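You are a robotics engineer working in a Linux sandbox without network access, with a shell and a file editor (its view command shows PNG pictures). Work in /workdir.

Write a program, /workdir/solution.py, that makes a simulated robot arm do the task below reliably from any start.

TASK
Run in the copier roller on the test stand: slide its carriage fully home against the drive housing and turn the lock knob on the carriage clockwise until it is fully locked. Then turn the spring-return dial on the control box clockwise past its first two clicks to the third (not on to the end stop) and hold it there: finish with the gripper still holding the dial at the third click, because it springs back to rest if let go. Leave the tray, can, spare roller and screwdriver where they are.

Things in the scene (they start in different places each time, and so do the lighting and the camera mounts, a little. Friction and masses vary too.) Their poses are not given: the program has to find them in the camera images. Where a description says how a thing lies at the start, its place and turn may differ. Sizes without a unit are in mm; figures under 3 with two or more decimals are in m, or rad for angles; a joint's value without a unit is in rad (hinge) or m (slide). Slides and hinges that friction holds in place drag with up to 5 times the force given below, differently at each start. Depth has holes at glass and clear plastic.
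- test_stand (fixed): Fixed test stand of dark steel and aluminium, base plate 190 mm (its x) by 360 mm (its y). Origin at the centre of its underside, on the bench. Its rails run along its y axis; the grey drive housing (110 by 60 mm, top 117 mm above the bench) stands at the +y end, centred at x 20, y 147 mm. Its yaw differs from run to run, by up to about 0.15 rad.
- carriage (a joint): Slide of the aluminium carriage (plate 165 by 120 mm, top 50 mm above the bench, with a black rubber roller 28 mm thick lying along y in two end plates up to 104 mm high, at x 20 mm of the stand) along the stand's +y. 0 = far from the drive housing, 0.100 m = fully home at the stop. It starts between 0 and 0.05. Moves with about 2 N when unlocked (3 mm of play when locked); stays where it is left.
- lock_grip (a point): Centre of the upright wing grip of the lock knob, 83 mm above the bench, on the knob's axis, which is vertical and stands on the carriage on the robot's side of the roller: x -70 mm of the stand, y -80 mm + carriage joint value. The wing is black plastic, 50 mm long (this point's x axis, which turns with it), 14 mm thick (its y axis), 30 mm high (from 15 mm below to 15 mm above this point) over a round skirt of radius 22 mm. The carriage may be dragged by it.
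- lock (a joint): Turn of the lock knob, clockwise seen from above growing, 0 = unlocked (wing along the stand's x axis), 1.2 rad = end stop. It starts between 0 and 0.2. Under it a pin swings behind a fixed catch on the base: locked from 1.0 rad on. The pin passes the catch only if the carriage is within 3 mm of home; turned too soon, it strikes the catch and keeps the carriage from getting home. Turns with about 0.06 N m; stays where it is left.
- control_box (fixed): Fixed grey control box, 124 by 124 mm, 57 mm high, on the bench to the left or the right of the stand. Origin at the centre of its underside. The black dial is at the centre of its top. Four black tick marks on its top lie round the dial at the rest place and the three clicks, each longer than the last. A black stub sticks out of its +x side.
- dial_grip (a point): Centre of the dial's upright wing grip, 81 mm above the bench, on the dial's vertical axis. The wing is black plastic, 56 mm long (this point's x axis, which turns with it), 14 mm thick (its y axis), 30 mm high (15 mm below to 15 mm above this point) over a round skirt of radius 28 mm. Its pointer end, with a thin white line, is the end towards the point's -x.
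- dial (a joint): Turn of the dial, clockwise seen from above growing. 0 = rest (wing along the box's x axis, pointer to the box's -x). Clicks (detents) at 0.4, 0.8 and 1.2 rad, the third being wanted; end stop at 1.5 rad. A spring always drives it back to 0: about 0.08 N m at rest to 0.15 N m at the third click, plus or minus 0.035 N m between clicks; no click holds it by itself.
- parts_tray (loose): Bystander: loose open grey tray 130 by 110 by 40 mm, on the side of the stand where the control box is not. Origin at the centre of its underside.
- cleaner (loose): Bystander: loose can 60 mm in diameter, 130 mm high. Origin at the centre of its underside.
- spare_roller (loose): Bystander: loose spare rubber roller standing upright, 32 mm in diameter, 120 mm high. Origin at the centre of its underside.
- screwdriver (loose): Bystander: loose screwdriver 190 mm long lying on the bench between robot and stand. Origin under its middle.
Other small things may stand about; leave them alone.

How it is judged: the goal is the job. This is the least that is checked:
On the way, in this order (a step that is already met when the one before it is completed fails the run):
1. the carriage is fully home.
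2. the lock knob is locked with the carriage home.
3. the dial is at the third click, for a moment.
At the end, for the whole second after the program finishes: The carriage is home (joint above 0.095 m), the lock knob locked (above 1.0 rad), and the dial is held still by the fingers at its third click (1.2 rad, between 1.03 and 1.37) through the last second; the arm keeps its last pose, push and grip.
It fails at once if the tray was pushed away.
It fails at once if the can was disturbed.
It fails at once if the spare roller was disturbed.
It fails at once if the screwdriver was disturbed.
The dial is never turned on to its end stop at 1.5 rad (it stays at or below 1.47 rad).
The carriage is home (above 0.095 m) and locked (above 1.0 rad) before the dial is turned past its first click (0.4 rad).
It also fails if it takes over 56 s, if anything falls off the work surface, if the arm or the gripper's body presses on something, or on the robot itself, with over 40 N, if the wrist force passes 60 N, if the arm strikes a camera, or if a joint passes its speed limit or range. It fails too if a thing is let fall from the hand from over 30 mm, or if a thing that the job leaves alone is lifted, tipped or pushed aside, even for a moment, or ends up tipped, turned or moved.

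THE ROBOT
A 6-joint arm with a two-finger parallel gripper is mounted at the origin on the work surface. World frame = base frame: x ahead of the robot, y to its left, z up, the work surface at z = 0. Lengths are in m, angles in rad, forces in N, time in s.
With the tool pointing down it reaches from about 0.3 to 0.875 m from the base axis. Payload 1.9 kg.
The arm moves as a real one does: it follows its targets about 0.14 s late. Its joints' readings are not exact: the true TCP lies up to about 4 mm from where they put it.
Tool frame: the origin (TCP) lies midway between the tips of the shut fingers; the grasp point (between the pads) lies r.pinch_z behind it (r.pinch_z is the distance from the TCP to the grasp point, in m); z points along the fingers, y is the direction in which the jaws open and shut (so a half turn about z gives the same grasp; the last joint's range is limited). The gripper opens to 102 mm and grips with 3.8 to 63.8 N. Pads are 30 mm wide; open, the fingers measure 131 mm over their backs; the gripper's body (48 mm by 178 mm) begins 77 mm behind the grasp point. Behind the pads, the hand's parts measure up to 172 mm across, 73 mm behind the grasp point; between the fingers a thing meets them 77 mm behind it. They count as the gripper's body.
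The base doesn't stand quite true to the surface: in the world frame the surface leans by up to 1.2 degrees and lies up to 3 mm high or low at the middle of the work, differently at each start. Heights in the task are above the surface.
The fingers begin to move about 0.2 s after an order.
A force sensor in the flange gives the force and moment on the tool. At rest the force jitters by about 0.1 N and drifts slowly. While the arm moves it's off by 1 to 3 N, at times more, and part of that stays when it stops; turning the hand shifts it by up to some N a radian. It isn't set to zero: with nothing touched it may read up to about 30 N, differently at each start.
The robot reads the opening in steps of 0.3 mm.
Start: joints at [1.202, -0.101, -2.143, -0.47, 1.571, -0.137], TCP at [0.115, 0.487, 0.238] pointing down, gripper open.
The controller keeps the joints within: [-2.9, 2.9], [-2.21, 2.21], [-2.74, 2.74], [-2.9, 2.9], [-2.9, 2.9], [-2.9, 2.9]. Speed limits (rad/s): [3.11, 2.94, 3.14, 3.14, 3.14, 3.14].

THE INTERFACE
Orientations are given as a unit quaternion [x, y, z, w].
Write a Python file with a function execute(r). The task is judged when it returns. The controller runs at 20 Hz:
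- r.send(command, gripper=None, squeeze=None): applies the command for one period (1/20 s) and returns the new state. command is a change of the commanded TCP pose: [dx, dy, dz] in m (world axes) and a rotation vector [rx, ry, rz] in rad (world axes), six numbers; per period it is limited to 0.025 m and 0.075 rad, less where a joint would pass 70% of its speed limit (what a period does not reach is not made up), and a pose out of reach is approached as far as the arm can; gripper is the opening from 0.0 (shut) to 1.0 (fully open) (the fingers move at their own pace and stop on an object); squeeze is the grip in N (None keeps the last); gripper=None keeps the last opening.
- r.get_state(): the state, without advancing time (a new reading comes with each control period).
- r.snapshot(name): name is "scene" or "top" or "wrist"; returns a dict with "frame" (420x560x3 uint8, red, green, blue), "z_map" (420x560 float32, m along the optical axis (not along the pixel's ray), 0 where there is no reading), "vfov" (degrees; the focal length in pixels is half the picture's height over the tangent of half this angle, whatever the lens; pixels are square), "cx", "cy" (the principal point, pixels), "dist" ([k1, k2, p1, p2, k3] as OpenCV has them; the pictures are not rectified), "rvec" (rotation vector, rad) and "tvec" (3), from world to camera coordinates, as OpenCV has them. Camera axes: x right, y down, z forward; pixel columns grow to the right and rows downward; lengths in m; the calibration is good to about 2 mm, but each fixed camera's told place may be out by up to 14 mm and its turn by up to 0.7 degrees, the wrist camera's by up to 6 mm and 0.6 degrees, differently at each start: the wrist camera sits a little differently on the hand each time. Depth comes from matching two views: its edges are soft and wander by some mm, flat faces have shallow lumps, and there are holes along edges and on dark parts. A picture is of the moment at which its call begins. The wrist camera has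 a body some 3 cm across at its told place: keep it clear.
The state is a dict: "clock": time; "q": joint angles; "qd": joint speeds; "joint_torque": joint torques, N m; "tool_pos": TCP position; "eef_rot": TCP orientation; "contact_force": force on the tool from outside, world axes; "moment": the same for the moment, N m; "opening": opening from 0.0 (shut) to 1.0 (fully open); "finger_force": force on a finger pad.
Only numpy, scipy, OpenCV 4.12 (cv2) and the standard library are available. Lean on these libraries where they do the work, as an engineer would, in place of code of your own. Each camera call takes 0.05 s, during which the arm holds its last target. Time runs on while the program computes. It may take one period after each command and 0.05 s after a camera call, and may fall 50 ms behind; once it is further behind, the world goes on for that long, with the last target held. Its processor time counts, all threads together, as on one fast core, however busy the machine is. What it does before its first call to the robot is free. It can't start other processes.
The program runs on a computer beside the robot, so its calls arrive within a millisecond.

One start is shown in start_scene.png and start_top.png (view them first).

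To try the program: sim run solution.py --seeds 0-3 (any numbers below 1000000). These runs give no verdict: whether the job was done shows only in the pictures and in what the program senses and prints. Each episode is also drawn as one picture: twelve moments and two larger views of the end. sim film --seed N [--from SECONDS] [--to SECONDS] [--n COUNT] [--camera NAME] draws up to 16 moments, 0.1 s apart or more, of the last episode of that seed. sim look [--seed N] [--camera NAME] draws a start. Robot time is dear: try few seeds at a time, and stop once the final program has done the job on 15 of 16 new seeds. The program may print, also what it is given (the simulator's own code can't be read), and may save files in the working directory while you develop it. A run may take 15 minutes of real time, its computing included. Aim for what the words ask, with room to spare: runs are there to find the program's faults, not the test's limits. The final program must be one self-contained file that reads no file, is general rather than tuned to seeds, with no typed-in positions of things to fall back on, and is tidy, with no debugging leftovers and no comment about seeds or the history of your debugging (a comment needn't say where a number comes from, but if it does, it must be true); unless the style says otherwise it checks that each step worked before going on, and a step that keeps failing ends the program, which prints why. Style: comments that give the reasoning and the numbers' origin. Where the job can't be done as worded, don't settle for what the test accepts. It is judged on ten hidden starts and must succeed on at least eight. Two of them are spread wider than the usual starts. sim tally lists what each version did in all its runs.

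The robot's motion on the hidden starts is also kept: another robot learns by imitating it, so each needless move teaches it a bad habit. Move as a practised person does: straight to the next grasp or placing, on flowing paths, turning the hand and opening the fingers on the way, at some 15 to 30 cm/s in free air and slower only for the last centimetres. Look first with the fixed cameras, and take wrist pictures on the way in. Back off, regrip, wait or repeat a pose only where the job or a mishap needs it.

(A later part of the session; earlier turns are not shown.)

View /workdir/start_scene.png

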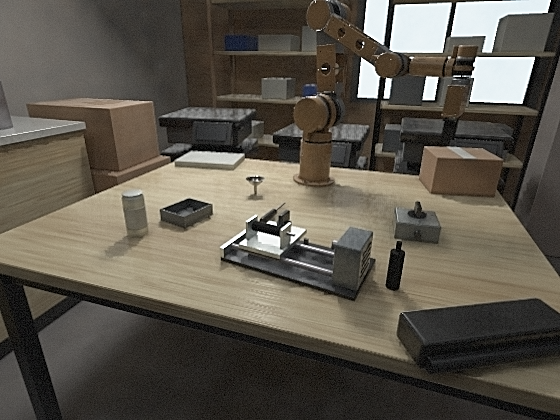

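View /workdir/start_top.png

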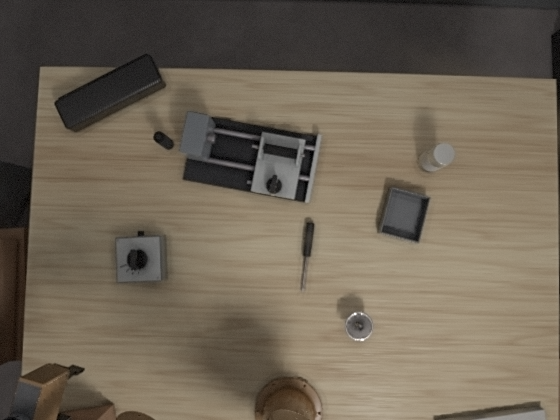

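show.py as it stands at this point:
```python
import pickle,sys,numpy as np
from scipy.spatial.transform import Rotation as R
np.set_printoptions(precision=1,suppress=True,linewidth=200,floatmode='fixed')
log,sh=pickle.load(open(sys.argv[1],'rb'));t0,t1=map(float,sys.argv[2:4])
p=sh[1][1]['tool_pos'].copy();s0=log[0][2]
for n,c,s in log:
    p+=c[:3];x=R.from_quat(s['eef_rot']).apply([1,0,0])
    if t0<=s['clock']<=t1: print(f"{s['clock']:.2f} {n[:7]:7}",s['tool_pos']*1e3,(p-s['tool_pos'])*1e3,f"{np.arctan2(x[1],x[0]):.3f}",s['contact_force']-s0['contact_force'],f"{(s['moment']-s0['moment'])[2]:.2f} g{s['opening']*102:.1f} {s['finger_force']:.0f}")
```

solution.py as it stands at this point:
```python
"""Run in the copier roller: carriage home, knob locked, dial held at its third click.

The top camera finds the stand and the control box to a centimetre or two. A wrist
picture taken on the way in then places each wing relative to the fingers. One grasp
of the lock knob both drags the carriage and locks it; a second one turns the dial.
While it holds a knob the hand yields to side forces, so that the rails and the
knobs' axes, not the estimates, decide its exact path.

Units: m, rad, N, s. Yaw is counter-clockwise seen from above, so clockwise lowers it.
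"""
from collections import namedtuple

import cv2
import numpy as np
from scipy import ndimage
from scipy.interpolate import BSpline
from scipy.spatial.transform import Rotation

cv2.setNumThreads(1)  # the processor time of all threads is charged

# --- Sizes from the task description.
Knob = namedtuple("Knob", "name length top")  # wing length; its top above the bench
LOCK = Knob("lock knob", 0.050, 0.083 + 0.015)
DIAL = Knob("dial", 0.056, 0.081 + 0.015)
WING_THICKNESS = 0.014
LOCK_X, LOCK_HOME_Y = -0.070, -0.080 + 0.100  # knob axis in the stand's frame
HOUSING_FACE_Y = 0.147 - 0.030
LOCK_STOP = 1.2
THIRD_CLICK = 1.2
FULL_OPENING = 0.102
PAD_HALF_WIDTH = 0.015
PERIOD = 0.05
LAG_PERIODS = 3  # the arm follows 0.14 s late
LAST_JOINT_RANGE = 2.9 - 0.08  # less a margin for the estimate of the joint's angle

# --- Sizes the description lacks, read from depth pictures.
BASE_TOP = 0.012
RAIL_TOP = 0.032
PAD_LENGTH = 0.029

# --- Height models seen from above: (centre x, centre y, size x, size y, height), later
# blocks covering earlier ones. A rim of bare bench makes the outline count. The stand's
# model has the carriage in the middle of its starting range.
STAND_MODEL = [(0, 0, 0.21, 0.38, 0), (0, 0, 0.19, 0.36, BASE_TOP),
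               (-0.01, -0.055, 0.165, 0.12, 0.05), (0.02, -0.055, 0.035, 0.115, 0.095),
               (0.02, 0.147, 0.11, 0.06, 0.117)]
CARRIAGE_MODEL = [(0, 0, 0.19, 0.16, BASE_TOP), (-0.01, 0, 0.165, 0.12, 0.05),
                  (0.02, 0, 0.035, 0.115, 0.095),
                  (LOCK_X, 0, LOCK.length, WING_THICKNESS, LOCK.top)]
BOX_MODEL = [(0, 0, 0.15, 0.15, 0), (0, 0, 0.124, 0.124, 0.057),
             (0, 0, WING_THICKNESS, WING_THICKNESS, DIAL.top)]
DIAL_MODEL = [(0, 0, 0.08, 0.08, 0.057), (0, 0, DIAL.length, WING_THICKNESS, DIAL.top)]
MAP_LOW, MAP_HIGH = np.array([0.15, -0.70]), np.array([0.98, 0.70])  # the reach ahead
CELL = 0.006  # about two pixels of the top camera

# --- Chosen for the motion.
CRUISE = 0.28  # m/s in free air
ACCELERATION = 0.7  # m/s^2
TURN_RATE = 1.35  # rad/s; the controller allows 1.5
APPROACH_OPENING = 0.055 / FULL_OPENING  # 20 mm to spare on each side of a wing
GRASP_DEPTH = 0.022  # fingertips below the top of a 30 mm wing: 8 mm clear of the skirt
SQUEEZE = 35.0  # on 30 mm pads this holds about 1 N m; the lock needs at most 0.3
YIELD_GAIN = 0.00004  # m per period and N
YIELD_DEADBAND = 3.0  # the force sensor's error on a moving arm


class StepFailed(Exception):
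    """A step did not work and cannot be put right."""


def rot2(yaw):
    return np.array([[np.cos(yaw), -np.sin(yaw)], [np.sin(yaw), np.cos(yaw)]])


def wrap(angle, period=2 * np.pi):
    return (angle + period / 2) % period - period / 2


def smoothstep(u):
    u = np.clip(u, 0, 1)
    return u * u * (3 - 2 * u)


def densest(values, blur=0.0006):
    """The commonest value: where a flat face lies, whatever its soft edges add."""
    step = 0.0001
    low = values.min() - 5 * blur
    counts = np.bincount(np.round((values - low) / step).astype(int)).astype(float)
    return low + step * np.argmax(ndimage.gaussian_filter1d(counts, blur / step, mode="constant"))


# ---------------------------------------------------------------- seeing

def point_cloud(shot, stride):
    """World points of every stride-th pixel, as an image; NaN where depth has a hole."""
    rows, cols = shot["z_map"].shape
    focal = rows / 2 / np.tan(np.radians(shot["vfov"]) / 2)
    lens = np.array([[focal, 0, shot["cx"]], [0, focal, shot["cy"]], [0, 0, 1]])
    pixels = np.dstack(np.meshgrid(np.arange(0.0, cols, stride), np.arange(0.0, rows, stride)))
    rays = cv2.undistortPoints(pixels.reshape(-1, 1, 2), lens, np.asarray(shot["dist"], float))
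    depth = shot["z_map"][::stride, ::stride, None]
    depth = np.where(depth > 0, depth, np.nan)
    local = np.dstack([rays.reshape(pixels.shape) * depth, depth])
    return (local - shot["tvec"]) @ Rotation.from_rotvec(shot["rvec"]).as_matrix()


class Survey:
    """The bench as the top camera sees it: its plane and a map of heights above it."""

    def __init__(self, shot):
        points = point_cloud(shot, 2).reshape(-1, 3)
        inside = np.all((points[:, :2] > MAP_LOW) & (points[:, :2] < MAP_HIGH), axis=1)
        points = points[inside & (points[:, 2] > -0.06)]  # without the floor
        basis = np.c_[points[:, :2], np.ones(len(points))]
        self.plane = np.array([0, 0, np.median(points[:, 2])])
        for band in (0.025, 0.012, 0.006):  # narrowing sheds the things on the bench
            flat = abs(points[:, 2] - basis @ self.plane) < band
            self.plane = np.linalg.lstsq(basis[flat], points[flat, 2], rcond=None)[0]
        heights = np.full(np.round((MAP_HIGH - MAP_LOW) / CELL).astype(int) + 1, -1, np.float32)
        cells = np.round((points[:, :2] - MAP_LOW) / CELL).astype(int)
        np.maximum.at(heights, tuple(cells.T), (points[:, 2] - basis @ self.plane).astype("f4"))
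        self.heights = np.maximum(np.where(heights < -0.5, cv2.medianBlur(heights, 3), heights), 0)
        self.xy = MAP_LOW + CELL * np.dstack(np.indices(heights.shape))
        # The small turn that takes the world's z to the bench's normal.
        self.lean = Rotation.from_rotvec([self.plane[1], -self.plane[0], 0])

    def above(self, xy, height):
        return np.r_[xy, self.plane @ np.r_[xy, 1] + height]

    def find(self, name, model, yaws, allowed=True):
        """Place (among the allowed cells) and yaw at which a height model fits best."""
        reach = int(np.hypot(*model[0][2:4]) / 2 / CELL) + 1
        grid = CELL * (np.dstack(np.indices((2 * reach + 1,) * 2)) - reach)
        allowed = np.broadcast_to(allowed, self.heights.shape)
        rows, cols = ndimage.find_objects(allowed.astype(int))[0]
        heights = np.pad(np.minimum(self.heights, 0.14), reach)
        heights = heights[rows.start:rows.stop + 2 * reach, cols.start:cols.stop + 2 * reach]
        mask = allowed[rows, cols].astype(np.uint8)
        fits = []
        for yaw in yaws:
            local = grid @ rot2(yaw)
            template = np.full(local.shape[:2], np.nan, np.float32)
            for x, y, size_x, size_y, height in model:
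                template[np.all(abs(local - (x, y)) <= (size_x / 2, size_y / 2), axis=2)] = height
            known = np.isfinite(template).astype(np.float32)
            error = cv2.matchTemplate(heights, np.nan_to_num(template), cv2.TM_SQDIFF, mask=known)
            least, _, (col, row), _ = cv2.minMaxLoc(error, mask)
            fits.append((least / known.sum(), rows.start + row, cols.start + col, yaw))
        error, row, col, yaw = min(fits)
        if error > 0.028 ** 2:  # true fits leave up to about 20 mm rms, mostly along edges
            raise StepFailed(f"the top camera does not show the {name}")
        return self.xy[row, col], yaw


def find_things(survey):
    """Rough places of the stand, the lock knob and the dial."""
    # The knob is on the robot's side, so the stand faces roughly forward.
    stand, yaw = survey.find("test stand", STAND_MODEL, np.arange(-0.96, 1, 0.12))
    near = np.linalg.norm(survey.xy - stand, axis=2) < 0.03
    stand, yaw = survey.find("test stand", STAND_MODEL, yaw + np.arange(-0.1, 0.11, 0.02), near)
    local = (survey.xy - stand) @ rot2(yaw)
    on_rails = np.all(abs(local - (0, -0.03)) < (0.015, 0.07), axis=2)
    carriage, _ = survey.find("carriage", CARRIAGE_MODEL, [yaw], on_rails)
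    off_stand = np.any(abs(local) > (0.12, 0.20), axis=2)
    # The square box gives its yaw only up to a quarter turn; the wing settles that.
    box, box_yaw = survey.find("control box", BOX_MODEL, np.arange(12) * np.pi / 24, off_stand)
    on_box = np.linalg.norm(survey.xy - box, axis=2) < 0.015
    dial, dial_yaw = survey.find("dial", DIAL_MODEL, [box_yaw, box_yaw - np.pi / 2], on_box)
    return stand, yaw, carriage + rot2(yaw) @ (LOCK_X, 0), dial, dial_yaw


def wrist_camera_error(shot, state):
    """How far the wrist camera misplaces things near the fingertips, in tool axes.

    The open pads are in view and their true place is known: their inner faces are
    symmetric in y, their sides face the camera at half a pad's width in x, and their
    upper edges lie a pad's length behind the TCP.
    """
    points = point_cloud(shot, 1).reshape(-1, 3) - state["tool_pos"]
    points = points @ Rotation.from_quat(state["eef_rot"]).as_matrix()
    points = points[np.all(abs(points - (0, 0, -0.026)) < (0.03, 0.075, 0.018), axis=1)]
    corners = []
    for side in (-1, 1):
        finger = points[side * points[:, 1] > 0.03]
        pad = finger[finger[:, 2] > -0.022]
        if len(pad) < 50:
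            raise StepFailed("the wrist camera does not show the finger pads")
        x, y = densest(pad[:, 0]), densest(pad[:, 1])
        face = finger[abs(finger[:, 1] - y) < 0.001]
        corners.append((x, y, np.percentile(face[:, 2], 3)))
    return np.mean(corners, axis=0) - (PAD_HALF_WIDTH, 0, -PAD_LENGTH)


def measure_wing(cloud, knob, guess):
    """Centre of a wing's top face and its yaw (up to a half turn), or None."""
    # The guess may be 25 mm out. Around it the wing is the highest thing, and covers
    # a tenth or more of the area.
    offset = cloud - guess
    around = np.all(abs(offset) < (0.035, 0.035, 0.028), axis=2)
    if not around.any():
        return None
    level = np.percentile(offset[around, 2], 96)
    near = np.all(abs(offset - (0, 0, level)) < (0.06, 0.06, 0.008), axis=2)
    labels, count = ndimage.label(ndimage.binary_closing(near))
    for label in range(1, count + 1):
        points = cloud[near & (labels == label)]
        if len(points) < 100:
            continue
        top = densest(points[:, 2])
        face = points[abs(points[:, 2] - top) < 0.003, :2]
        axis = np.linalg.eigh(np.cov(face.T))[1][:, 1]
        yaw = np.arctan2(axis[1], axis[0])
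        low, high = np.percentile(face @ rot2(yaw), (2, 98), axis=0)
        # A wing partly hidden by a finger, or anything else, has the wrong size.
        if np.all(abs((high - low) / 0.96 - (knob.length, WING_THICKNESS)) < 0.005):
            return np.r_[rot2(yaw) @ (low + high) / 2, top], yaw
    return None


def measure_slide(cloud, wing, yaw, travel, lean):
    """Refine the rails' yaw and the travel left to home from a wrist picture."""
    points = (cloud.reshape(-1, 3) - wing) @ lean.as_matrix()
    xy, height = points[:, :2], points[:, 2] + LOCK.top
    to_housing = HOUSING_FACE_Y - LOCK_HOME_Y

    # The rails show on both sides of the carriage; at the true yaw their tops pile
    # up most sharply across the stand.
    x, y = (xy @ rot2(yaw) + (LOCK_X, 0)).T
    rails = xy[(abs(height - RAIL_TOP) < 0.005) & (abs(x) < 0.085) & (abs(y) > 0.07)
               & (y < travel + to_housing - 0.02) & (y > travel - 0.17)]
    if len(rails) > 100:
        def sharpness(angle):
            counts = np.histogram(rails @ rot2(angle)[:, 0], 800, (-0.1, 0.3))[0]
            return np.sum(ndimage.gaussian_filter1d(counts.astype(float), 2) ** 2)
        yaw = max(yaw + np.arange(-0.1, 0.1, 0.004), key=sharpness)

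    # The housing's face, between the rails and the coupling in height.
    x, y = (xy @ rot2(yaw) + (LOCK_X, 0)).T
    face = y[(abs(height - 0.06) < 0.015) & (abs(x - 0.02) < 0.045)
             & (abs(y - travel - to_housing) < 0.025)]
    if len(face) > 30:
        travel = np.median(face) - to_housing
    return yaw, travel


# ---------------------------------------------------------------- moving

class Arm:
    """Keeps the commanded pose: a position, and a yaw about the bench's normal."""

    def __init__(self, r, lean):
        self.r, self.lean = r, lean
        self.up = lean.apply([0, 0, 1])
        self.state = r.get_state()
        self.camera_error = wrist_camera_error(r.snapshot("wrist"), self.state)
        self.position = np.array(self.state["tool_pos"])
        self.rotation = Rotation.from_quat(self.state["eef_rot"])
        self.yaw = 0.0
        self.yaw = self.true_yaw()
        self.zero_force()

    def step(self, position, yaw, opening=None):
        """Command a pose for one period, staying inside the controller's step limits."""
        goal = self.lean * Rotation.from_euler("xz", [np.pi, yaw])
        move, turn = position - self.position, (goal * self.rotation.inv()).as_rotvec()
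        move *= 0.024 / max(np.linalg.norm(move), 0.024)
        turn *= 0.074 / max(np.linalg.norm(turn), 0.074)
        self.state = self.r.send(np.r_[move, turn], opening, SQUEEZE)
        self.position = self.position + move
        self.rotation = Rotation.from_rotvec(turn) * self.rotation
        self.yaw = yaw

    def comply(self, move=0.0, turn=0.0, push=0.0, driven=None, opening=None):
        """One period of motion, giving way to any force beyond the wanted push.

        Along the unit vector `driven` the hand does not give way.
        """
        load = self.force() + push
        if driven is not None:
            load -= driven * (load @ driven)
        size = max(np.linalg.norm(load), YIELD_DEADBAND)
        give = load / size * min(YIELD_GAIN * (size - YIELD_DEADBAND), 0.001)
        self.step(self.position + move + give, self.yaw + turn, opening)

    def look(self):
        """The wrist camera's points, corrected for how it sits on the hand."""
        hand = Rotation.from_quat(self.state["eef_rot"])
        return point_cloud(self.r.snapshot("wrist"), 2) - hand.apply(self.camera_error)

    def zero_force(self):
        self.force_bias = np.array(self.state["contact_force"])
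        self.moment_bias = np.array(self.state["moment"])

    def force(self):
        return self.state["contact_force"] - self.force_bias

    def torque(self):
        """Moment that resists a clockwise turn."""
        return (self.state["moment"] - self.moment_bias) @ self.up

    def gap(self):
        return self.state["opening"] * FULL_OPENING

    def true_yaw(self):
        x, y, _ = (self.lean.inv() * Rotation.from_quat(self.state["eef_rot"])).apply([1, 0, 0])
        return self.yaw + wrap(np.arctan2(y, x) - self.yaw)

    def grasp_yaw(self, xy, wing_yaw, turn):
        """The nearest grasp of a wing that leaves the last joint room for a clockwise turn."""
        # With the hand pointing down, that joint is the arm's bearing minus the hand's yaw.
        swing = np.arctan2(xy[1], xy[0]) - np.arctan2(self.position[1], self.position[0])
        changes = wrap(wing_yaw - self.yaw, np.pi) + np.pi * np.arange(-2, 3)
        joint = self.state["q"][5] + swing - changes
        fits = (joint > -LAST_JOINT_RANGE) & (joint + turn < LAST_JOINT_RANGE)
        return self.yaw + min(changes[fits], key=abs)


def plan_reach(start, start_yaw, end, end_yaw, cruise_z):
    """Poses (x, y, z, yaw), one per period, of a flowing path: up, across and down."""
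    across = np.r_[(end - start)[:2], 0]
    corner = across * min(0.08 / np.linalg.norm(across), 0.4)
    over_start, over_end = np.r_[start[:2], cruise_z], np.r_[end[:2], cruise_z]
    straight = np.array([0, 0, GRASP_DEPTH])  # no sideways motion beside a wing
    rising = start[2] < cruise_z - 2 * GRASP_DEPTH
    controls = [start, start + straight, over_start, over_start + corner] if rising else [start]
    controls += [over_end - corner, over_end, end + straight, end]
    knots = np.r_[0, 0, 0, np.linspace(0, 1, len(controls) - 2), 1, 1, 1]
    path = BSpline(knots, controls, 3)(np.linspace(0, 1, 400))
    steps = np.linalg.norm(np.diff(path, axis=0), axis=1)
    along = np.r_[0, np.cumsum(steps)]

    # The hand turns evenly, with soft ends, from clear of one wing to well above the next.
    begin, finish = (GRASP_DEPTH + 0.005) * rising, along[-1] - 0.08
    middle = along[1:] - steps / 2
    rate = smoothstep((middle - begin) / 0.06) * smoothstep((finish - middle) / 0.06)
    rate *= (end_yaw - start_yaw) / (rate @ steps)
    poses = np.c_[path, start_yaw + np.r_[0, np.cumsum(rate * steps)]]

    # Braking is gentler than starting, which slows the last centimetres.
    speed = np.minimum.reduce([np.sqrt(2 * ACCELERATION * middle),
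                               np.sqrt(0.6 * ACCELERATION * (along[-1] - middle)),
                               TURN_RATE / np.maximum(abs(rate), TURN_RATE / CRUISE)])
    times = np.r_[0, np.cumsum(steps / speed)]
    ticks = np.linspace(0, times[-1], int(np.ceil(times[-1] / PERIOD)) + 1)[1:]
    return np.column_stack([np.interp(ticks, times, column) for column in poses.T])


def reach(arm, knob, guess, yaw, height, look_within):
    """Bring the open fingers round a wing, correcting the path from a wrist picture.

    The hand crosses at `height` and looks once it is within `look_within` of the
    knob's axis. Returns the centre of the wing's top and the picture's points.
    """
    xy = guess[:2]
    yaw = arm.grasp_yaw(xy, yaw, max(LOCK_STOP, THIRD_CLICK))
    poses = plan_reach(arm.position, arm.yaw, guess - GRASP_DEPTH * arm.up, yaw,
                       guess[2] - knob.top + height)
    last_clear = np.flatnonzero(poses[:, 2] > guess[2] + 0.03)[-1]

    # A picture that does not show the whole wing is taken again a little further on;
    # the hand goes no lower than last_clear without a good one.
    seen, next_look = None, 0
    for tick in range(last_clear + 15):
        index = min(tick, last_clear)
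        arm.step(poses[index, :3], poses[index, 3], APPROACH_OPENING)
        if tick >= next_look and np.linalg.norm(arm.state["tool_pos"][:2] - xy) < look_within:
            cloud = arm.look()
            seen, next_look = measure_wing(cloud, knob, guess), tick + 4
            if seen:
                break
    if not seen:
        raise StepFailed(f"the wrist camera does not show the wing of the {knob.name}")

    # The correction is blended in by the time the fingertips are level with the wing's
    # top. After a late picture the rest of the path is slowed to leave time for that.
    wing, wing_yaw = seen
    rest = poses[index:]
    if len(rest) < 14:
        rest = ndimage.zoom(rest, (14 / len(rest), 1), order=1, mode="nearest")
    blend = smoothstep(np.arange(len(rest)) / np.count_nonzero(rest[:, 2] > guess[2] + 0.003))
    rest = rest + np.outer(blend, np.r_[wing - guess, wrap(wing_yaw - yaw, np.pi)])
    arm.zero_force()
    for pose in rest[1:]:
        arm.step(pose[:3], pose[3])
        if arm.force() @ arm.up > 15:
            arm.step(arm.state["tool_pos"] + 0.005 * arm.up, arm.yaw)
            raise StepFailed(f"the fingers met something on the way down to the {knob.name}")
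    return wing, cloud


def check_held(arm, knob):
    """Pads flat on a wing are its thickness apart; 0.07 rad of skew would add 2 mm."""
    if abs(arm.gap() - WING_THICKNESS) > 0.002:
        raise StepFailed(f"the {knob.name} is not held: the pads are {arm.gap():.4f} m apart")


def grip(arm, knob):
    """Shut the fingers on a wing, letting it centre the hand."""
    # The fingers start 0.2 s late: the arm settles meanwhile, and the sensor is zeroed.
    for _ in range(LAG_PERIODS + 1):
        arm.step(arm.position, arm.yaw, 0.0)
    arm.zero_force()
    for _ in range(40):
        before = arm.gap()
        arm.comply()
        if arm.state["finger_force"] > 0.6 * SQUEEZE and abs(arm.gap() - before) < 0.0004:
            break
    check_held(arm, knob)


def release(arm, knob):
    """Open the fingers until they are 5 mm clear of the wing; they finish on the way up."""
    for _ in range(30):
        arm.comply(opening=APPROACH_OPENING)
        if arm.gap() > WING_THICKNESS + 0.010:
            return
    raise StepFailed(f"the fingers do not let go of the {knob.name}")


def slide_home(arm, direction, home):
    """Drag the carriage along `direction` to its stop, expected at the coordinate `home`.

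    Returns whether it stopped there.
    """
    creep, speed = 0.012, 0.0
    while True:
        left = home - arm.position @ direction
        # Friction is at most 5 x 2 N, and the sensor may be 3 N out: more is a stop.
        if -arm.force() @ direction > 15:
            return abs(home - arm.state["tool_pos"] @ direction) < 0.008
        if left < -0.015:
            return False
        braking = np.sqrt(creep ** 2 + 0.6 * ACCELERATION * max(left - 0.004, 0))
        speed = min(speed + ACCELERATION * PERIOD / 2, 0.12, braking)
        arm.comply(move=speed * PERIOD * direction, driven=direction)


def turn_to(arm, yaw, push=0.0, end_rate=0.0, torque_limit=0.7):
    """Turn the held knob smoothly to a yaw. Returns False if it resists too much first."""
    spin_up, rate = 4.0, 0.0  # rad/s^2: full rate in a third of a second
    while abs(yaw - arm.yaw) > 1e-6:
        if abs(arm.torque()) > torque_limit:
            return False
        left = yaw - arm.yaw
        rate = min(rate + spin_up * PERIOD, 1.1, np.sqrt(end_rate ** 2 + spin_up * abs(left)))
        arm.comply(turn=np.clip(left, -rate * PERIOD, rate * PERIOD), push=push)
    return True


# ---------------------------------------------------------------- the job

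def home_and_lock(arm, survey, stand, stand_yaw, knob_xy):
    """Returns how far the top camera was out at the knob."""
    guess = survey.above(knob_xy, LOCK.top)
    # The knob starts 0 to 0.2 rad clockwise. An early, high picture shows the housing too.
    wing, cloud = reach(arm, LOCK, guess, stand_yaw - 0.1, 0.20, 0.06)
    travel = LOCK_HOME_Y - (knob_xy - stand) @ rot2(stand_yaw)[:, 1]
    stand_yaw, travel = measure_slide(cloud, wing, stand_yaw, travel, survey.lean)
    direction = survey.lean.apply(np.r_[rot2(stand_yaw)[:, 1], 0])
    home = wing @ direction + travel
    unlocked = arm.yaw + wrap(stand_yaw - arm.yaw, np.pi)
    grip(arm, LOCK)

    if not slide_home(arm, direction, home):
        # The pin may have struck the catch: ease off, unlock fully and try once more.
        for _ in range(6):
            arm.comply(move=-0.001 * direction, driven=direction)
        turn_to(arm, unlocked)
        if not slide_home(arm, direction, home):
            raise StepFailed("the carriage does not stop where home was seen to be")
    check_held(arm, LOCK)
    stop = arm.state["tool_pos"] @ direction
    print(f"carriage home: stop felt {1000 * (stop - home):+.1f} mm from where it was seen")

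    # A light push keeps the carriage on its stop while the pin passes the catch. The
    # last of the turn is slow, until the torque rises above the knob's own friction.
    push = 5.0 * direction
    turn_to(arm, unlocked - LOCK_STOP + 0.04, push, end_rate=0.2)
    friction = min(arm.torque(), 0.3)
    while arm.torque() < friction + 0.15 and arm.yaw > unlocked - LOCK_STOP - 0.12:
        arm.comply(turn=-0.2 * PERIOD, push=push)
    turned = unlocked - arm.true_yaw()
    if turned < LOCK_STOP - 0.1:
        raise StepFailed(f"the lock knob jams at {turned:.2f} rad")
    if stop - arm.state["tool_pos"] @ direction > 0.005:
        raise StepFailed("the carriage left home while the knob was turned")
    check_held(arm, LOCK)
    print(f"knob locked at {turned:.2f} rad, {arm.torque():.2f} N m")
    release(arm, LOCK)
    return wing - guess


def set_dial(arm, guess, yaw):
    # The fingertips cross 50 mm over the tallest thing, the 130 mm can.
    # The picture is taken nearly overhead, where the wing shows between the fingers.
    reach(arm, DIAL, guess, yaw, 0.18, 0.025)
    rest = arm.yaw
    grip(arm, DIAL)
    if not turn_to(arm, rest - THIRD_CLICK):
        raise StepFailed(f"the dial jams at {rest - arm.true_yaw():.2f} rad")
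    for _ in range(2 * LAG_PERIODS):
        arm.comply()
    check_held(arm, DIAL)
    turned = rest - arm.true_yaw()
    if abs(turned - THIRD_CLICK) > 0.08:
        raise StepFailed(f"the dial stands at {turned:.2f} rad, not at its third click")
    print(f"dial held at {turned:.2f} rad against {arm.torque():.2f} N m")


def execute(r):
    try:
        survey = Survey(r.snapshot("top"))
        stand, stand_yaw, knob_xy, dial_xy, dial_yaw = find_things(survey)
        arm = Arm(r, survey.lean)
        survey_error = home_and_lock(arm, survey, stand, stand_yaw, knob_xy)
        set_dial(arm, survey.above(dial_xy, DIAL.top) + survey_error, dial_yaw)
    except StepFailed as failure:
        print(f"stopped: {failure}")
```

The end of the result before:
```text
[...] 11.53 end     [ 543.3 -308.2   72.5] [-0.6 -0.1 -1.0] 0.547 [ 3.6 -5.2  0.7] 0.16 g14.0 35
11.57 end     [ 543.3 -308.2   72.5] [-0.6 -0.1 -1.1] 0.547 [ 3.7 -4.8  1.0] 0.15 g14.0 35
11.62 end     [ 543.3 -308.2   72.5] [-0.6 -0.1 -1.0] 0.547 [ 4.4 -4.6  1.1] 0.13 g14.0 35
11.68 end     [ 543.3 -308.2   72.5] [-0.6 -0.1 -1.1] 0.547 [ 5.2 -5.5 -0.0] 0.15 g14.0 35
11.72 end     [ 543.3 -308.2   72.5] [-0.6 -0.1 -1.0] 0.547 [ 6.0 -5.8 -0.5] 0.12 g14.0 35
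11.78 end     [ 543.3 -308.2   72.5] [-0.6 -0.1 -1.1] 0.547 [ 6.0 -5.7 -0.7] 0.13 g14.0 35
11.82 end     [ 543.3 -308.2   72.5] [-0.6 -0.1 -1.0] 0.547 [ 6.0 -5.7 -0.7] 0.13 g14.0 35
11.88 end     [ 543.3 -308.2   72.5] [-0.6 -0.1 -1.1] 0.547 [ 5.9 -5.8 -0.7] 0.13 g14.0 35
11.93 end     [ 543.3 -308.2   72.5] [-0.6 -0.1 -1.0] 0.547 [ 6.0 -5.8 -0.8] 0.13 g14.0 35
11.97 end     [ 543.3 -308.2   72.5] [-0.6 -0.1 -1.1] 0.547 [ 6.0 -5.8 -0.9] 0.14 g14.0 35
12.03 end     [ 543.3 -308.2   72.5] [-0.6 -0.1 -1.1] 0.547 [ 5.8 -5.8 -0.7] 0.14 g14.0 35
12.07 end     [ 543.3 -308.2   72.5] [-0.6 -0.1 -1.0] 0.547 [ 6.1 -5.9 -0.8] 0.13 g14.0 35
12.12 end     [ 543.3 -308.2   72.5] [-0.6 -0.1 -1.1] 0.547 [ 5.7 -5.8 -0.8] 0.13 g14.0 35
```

```bash
cd /workdir; cat > ed.py <<'E'
s=open('solution.py').read()
def rep(a,b):
    global s
    assert s.count(a)==1,a
    s=s.replace(a,b);open('solution.py','w').write(s)
def between(a,b,new):
    i=s.index(a);rep(s[i:s.index(b,i)],new)
E
python3 - <<'E'
from ed import *
rep("YIELD_GAIN = 0.00004  # m per period and N\n",'''# Holding a knob, the arm measures about 40 N/mm in its own plane and 4 N/mm across it.
# With three periods of lag, giving way stays calm if each period sheds under a fifth of
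# the force.
YIELD_IN_PLANE, YIELD_ACROSS = 4e-6, 30e-6  # m per period and N
''')
rep('''        give = load / size * min(YIELD_GAIN * (size - YIELD_DEADBAND), 0.001)
''','''        load *= 1 - YIELD_DEADBAND / size
        across = np.r_[rot2(self.state["q"][0])[:, 1], 0]
        give = YIELD_IN_PLANE * load + (YIELD_ACROSS - YIELD_IN_PLANE) * (load @ across) * across
''')
rep("end_rate=0.0, torque_limit=0.7)","top_rate=1.1, end_rate=0.0, torque_limit=0.7)")
rep("PERIOD, 1.1, np","PERIOD, top_rate, np")
rep("turn_to(arm, rest - THIRD_CLICK)","turn_to(arm, rest - THIRD_CLICK, top_rate=0.3, torque_limit=1.3)")
E
cat solution.py tail.py > dbg.py; sim run dbg.py --seeds 3; python3 show.py data/r_12247.pkl 4.1 7.7;  python3 show.py data/r_12247.pkl 10.8 15.8 | awk 'NR%2'
```

```text
seed 3: ran (17.62 s, 0.12 s of it while the program computed)
  peaks (forces smoothed over 0.04 s; joint_speed as a share of its limit): {'wrist_N': 21.91, 'joint_speed': 0.59}
  printed:
    carriage home: stop felt -0.5 mm from where it was seen
    knob locked at 1.21 rad, 0.60 N m
    dial held at 1.20 rad against 0.22 N m
    data/r_12247.pkl
seed 3 drawn, picture: /workdir/pics/film_17_3.png
1 run
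4.12 grip    [556.8  29.7  76.7] [-0.4 -0.1 -1.5] 0.010 [-1.3 -6.0  3.5] -0.13 g14.0 35
4.17 grip    [556.8  29.7  76.7] [-0.5 -0.1 -1.5] 0.010 [-2.6 -6.9  5.0] -0.09 g14.0 35
4.22 slide_h [556.8  29.7  76.7] [-0.6  0.8 -1.5] 0.010 [-3.4 -6.8  5.1] -0.11 g14.0 35
4.28 slide_h [556.8  29.7  76.7] [-0.7  2.5 -1.4] 0.010 [-3.3 -7.3  5.5] -0.10 g14.0 35
4.33 slide_h [556.8  29.8  76.7] [-0.8  5.1 -1.5] 0.009 [ -2.7 -10.3   4.2] -0.01 g14.0 35
4.38 slide_h [556.8  30.4  76.7] [-1.0  7.9 -1.5] 0.008 [ -1.4 -11.8   3.2] 0.11 g14.0 35
4.42 slide_h [556.7  32.2  76.7] [-1.2 10.5 -1.5] 0.008 [ -1.5 -11.3   3.2] 0.18 g14.0 35
4.47 slide_h [556.5  35.0  76.7] [-1.3 12.9 -1.5] 0.008 [ -0.9 -11.2   3.7] 0.19 g14.0 35
4.53 slide_h [556.3  38.8  76.7] [-1.5 15.2 -1.5] 0.007 [ -0.2 -11.8   4.0] 0.19 g14.0 35
4.58 slide_h [556.1  43.4  76.8] [-1.6 16.0 -1.6] 0.007 [  1.1 -11.2   3.6] 0.19 g14.0 35
4.62 slide_h [555.8  48.8  76.8] [-1.6 15.5 -1.6] 0.008 [  1.3 -10.2   3.2] 0.15 g14.0 35
4.67 slide_h [555.5  54.3  76.8] [-1.5 14.4 -1.6] 0.008 [  1.2 -11.0   2.8] 0.05 g14.0 35
4.72 slide_h [555.2  59.6  76.8] [-1.5 12.9 -1.7] 0.008 [  1.4 -10.4   3.0] -0.02 g14.0 35
4.78 slide_h [555.0  64.4  76.9] [-1.5 11.3 -1.7] 0.009 [  0.6 -10.7   2.6] -0.11 g14.0 35
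4.83 slide_h [554.7  68.7  76.9] [-1.4  9.7 -1.7] 0.009 [ 0.4 -9.7  3.4] -0.14 g14.0 35
4.88 slide_h [554.6  72.3  76.9] [-1.3  8.1 -1.8] 0.009 [ 0.8 -9.8  2.8] -0.16 g14.0 35
4.92 slide_h [554.4  75.3  76.9] [-1.2  6.5 -1.8] 0.009 [  0.7 -10.7   2.5] -0.16 g14.0 35
4.97 slide_h [554.3  77.8  76.9] [-1.2  4.8 -1.8] 0.009 [ -0.1 -10.2   3.2] -0.14 g14.0 35
5.03 slide_h [554.2  79.6  76.9] [-1.1  3.5 -1.8] 0.009 [  1.1 -10.6   3.1] -0.14 g14.0 35
5.08 slide_h [554.1  80.9  76.9] [-1.1  2.9 -1.8] 0.009 [  1.9 -11.0   3.4] -0.14 g14.0 35
5.12 slide_h [554.1  81.7  76.9] [-1.0  2.6 -1.8] 0.009 [  1.5 -10.6   3.5] -0.12 g14.0 35
5.17 slide_h [554.0  82.4  76.9] [-1.0  2.6 -1.8] 0.009 [  1.0 -10.8   3.1] -0.08 g14.0 35
5.22 slide_h [554.0  82.9  76.9] [-1.1  2.6 -1.8] 0.009 [  0.8 -10.7   3.3] -0.04 g14.0 35
5.28 slide_h [554.0  83.5  76.9] [-1.1  2.7 -1.8] 0.009 [  0.8 -10.2   3.2] -0.03 g14.0 35
5.33 slide_h [554.0  84.1  77.0] [-1.1  2.7 -1.8] 0.009 [  1.0 -10.5   3.6] -0.01 g14.0 35
5.38 slide_h [553.9  84.7  76.9] [-1.1  2.7 -1.8] 0.009 [  0.7 -10.7   3.3] 0.00 g14.0 35
5.42 slide_h [553.9  85.2  76.9] [-1.1  2.7 -1.8] 0.009 [  0.6 -10.5   3.7] -0.01 g14.0 35
5.47 slide_h [553.9  85.5  76.9] [-1.1  3.1 -1.8] 0.009 [  1.1 -13.2   3.1] -0.00 g14.0 35
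5.53 slide_h [553.9  85.5  76.9] [-1.1  3.6 -1.8] 0.008 [  1.4 -15.7   3.6] 0.02 g14.0 35
5.58 slide_h [553.9  85.6  76.9] [-1.2  4.2 -1.8] 0.008 [  0.8 -17.6   4.2] 0.09 g14.0 35
5.62 turn_to [553.8  85.6  76.9] [-1.1  3.9 -1.7] 0.008 [  0.8 -19.6   4.2] 0.15 g14.0 35
5.67 turn_to [553.9  85.6  76.9] [-1.2  3.6 -1.8] 0.005 [  1.0 -20.9   4.8] 0.17 g14.0 35
5.72 turn_to [553.9  85.6  77.0] [-1.2  3.3 -1.8] -0.004 [  0.8 -21.3   5.4] 0.18 g14.0 35
5.78 turn_to [553.9  85.6  76.9] [-1.2  3.0 -1.7] -0.020 [  1.0 -21.5   4.8] 0.17 g14.0 35
5.83 turn_to [553.9  85.6  76.9] [-1.1  2.7 -1.7] -0.045 [  0.6 -21.3   4.9] 0.19 g14.0 35
5.88 turn_to [553.9  85.5  76.9] [-1.1  2.4 -1.7] -0.079 [ -0.8 -21.0   4.6] 0.18 g14.0 35
5.92 turn_to [553.9  85.4  77.0] [-1.1  2.2 -1.7] -0.122 [ -2.6 -20.6   6.0] 0.18 g14.0 35
5.97 turn_to [553.9  85.3  76.9] [-1.1  2.0 -1.6] -0.170 [ -2.7 -19.3   8.0] 0.18 g14.0 35
6.03 turn_to [553.9  85.2  76.9] [-1.1  1.8 -1.6] -0.221 [ -5.8 -19.1   9.7] 0.19 g14.0 35
6.08 turn_to [553.9  85.1  76.9] [-1.1  1.7 -1.6] -0.274 [ -7.0 -19.2  12.4] 0.19 g14.0 35
6.12 turn_to [553.8  85.0  76.9] [-1.1  1.5 -1.5] -0.328 [ -8.9 -19.1  12.9] 0.19 g14.0 35
6.17 turn_to [553.8  84.9  76.9] [-1.1  1.3 -1.5] -0.382 [ -9.0 -18.7  12.7] 0.21 g14.0 35
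6.22 turn_to [553.8  84.7  76.9] [-1.1  1.1 -1.4] -0.437 [-10.1 -17.8  11.6] 0.19 g14.0 35
6.28 turn_to [553.7  84.6  76.9] [-1.1  1.0 -1.4] -0.492 [ -8.8 -16.8  11.2] 0.20 g14.0 35
6.33 turn_to [553.7  84.5  76.9] [-1.1  0.8 -1.4] -0.546 [ -9.0 -16.1  10.8] 0.21 g14.0 35
6.38 turn_to [553.6  84.4  76.9] [-1.1  0.7 -1.4] -0.601 [ -8.5 -15.2   9.6] 0.21 g14.0 35
6.42 turn_to [553.5  84.3  76.9] [-1.0  0.7 -1.3] -0.656 [ -8.1 -15.9  10.1] 0.22 g14.0 35
6.47 turn_to [553.5  84.2  76.9] [-1.0  0.5 -1.3] -0.711 [ -8.8 -15.5  10.2] 0.22 g14.0 35
6.53 turn_to [553.4  84.2  76.9] [-0.9  0.4 -1.2] -0.766 [ -9.7 -14.5   9.8] 0.22 g14.0 35
6.58 turn_to [553.3  84.1  76.9] [-0.9  0.4 -1.2] -0.819 [ -9.1 -13.9  10.5] 0.22 g14.0 35
6.62 turn_to [553.3  84.0  76.9] [-0.8  0.3 -1.2] -0.870 [ -9.0 -12.9  10.4] 0.22 g14.0 35
6.67 turn_to [553.2  83.9  76.9] [-0.8  0.2 -1.1] -0.917 [ -9.5 -13.3  10.1] 0.22 g14.0 35
6.72 turn_to [553.1  83.9  76.9] [-0.8  0.1 -1.1] -0.959 [ -8.9 -12.7   9.1] 0.22 g14.0 35
6.78 turn_to [553.1  83.8  76.9] [-0.7  0.0 -1.1] -0.996 [ -8.8 -12.7   9.3] 0.22 g14.0 35
6.83 turn_to [553.0  83.8  76.9] [-0.7 -0.1 -1.1] -1.029 [ -9.5 -12.8   7.9] 0.22 g14.0 35
6.88 turn_to [553.0  83.8  76.9] [-0.7 -0.1 -1.0] -1.055 [ -8.8 -12.2   7.7] 0.22 g14.0 35
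6.92 home_an [552.9  83.8  76.9] [-0.7 -0.2 -1.0] -1.074 [ -8.1 -11.6   7.0] 0.25 g14.0 35
6.97 home_an [552.9  83.7  76.9] [-0.6 -0.3 -1.0] -1.088 [ -7.5 -11.3   6.3] 0.22 g14.0 35
7.03 home_an [552.9  83.7  76.9] [-0.6 -0.4 -1.0] -1.100 [ -6.9 -11.6   5.7] 0.23 g14.0 35
7.08 home_an [552.8  83.7  76.9] [-0.6 -0.4 -1.0] -1.111 [ -6.4 -11.3   5.6] 0.23 g14.0 35
7.12 home_an [552.8  83.7  76.9] [-0.6 -0.5 -0.9] -1.121 [ -5.7 -10.9   4.2] 0.23 g14.0 35
7.17 home_an [552.8  83.7  76.9] [-0.6 -0.6 -0.9] -1.132 [ -5.7 -10.6   4.1] 0.23 g14.0 35
7.22 home_an [552.8  83.6  76.9] [-0.6 -0.6 -0.9] -1.142 [-4.3 -9.6  3.9] 0.27 g14.0 35
7.28 home_an [552.7  83.7  76.9] [-0.6 -0.6 -0.9] -1.151 [-4.7 -9.9  3.3] 0.61 g14.0 35
7.33 release [552.7  83.6  76.9] [-0.6 -0.7 -0.9] -1.160 [ -4.5 -10.6   3.2] 0.91 g14.0 35
7.38 release [552.7  83.6  76.9] [-0.6 -0.9 -0.9] -1.166 [ -4.7 -10.2   3.3] 1.07 g14.0 35
7.42 release [552.7  83.6  76.9] [-0.6 -1.0 -0.9] -1.170 [-4.1 -9.1  2.5] 1.17 g14.0 35
7.47 release [552.7  83.5  76.9] [-0.6 -1.1 -0.9] -1.172 [-3.4 -8.8  1.6] 1.21 g14.0 35
7.53 release [552.6  84.2  76.8] [-0.5 -1.9 -0.8] -1.177 [-1.0 -4.0 -0.9] 0.07 g20.7 0
7.58 release [552.4  84.1  76.7] [-0.3 -1.9 -0.7] -1.177 [-1.3 -4.1 -0.8] 0.07 g32.6 0
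7.62 reach   [552.3  84.0  76.6] [-0.2 -1.7  0.9] -1.178 [-1.1 -4.2 -0.9] 0.07 g45.6 0
7.67 reach   [552.1  83.8  76.7] [-0.0 -1.5  3.9] -1.178 [-1.0 -4.0 -0.4] 0.07 g51.6 0
10.82 grip    [ 543.3 -308.4   72.5] [-0.4 -0.5 -1.4] 0.638 [-12.9   7.6  13.8] -0.12 g14.0 35
10.93 turn_to [ 543.3 -308.3   72.5] [-0.5 -0.5 -1.3] 0.638 [-11.4   7.0  16.0] -0.09 g14.0 35
11.03 turn_to [ 543.3 -308.4   72.5] [-0.5 -0.4 -1.2] 0.629 [-9.5  5.1 13.8] 0.41 g14.0 35
11.12 turn_to [ 543.3 -308.3   72.5] [-0.6 -0.4 -1.2] 0.607 [-5.9  2.9  9.5] 0.71 g14.0 35
11.22 turn_to [ 543.3 -308.3   72.5] [-0.6 -0.4 -1.1] 0.579 [-4.5  0.8  7.7] 0.83 g14.0 35
11.32 turn_to [ 543.3 -308.4   72.5] [-0.6 -0.4 -1.1] 0.550 [-2.7 -0.5  4.6] 0.86 g14.0 35
11.43 turn_to [ 543.3 -308.4   72.6] [-0.7 -0.4 -1.1] 0.520 [-1.6 -1.3  3.7] 0.87 g14.0 35
11.53 turn_to [ 543.3 -308.4   72.5] [-0.7 -0.4 -1.0] 0.489 [-0.0 -2.3  2.7] 0.90 g14.0 35
11.62 turn_to [ 543.3 -308.4   72.5] [-0.7 -0.4 -1.0] 0.459 [ 1.6 -2.4  1.6] 0.88 g14.0 35
11.72 turn_to [ 543.3 -308.5   72.6] [-0.7 -0.4 -1.0] 0.428 [ 2.8 -3.5  0.8] 0.86 g14.0 35
11.82 turn_to [ 543.3 -308.5   72.6] [-0.7 -0.4 -1.1] 0.398 [ 4.3 -4.5 -0.7] 0.85 g14.0 35
11.93 turn_to [ 543.2 -308.5   72.6] [-0.7 -0.3 -1.1] 0.368 [ 6.0 -4.6 -1.5] 0.84 g14.0 35
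12.03 turn_to [ 543.3 -308.6   72.6] [-0.7 -0.3 -1.1] 0.338 [ 6.3 -6.0 -2.7] 0.83 g14.0 35
12.12 turn_to [ 543.3 -308.6   72.6] [-0.6 -0.3 -1.1] 0.308 [ 7.5 -6.4 -3.7] 0.82 g14.0 35
12.22 turn_to [ 543.3 -308.6   72.6] [-0.6 -0.3 -1.1] 0.278 [ 7.5 -7.3 -4.4] 0.82 g14.0 35
12.32 turn_to [ 543.3 -308.6   72.6] [-0.6 -0.3 -1.2] 0.248 [ 9.2 -8.2 -5.7] 0.84 g14.0 35
12.43 turn_to [ 543.3 -308.7   72.6] [-0.5 -0.4 -1.2] 0.218 [ 9.4 -9.2 -6.4] 0.86 g14.0 35
12.53 turn_to [ 543.3 -308.7   72.6] [-0.5 -0.4 -1.3] 0.188 [ 9.6 -8.7 -7.2] 0.87 g14.0 35
12.62 turn_to [ 543.3 -308.7   72.6] [-0.4 -0.4 -1.3] 0.158 [10.8 -9.8 -8.6] 0.89 g14.0 35
12.72 turn_to [ 543.2 -308.8   72.6] [-0.4 -0.4 -1.3] 0.128 [ 9.9 -9.0 -6.6] 0.90 g14.0 35
12.82 turn_to [ 543.3 -308.8   72.6] [-0.4 -0.5 -1.4] 0.098 [ 8.9 -8.5 -5.1] 0.90 g14.0 35
12.93 turn_to [ 543.3 -308.9   72.6] [-0.3 -0.5 -1.4] 0.068 [ 9.0 -8.6 -5.2] 0.88 g14.0 35
13.03 turn_to [ 543.3 -308.9   72.6] [-0.3 -0.5 -1.4] 0.038 [ 7.8 -7.6 -3.4] 0.89 g14.0 35
13.12 turn_to [ 543.3 -308.9   72.6] [-0.3 -0.6 -1.4] 0.008 [ 6.1 -8.0 -2.2] 0.87 g14.0 35
13.22 turn_to [ 543.3 -309.0   72.6] [-0.3 -0.6 -1.4] -0.022 [ 5.8 -7.2 -1.8] 0.87 g14.0 35
13.32 turn_to [ 543.3 -309.0   72.6] [-0.3 -0.6 -1.4] -0.052 [ 5.6 -6.0 -1.4] 0.86 g14.0 35
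13.43 turn_to [ 543.3 -309.1   72.6] [-0.3 -0.6 -1.4] -0.082 [ 5.2 -6.4 -0.8] 0.86 g14.0 35
13.53 turn_to [ 543.3 -309.1   72.6] [-0.3 -0.7 -1.4] -0.112 [ 5.4 -6.0 -1.3] 0.87 g14.0 35
13.62 turn_to [ 543.3 -309.2   72.6] [-0.3 -0.6 -1.4] -0.142 [ 5.2 -6.3 -1.1] 0.88 g14.0 35
13.72 turn_to [ 543.3 -309.2   72.6] [-0.3 -0.6 -1.4] -0.172 [ 4.1 -6.0 -0.7] 0.90 g14.0 35
13.82 turn_to [ 543.3 -309.2   72.6] [-0.3 -0.7 -1.4] -0.202 [ 3.6 -5.8  1.2] 0.93 g14.0 35
13.93 turn_to [ 543.3 -309.3   72.5] [-0.3 -0.7 -1.3] -0.233 [ 0.4 -2.5  4.3] 0.95 g14.0 35
14.03 turn_to [ 543.3 -309.3   72.5] [-0.4 -0.6 -1.3] -0.263 [-2.4 -1.3  6.8] 0.96 g14.0 35
14.12 turn_to [ 543.3 -309.3   72.5] [-0.4 -0.6 -1.2] -0.293 [-2.0 -1.6  6.1] 0.96 g14.0 35
14.22 turn_to [ 543.3 -309.4   72.5] [-0.4 -0.6 -1.2] -0.323 [-0.9 -2.8  6.2] 0.97 g14.0 35
14.32 turn_to [ 543.3 -309.5   72.5] [-0.4 -0.6 -1.2] -0.353 [-0.8 -2.4  5.5] 0.95 g14.0 35
14.43 turn_to [ 543.2 -309.5   72.5] [-0.4 -0.7 -1.2] -0.383 [-0.1 -2.8  5.8] 0.94 g14.0 35
14.53 turn_to [ 543.2 -309.5   72.5] [-0.5 -0.7 -1.2] -0.413 [-0.8 -1.7  5.4] 0.94 g14.0 35
14.62 turn_to [ 543.2 -309.5   72.5] [-0.5 -0.7 -1.1] -0.443 [-1.1 -2.6  5.2] 0.91 g14.0 35
14.72 turn_to [ 543.2 -309.5   72.6] [-0.5 -0.7 -1.1] -0.473 [-1.5 -2.1  5.8] 0.92 g14.0 35
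14.82 turn_to [ 543.2 -309.6   72.5] [-0.5 -0.7 -1.1] -0.503 [-0.9 -2.6  5.8] 0.92 g14.0 35
14.93 turn_to [ 543.2 -309.7   72.5] [-0.5 -0.7 -1.1] -0.532 [-1.3 -2.6  5.6] 0.92 g14.0 35
15.03 set_dia [ 543.2 -309.6   72.6] [-0.6 -0.7 -1.1] -0.553 [-1.5 -2.2  5.4] 0.63 g14.0 35
15.12 set_dia [ 543.1 -309.6   72.5] [-0.6 -0.8 -1.0] -0.561 [-0.7 -1.9  5.8] 0.35 g14.0 35
15.22 set_dia [ 543.1 -309.7   72.5] [-0.6 -0.8 -1.0] -0.563 [-0.8 -1.3  6.2] 0.25 g14.0 35
15.32 end     [ 543.1 -309.7   72.5] [-0.6 -0.8 -1.0] -0.564 [-0.5 -1.3  6.6] 0.23 g14.0 35
15.43 end     [ 543.1 -309.7   72.5] [-0.6 -0.8 -1.0] -0.564 [-0.2 -1.2  6.4] 0.21 g14.0 35
15.53 end     [ 543.1 -309.7   72.5] [-0.6 -0.8 -1.0] -0.564 [-0.3 -1.4  6.4] 0.21 g14.0 35
15.62 end     [ 543.1 -309.7   72.5] [-0.6 -0.8 -1.0] -0.564 [-0.2 -1.4  6.5] 0.22 g14.0 35
15.72 end     [ 543.2 -309.7   72.5] [-0.6 -0.8 -1.0] -0.564 [-0.4 -1.5  6.2] 0.22 g14.0 35
```

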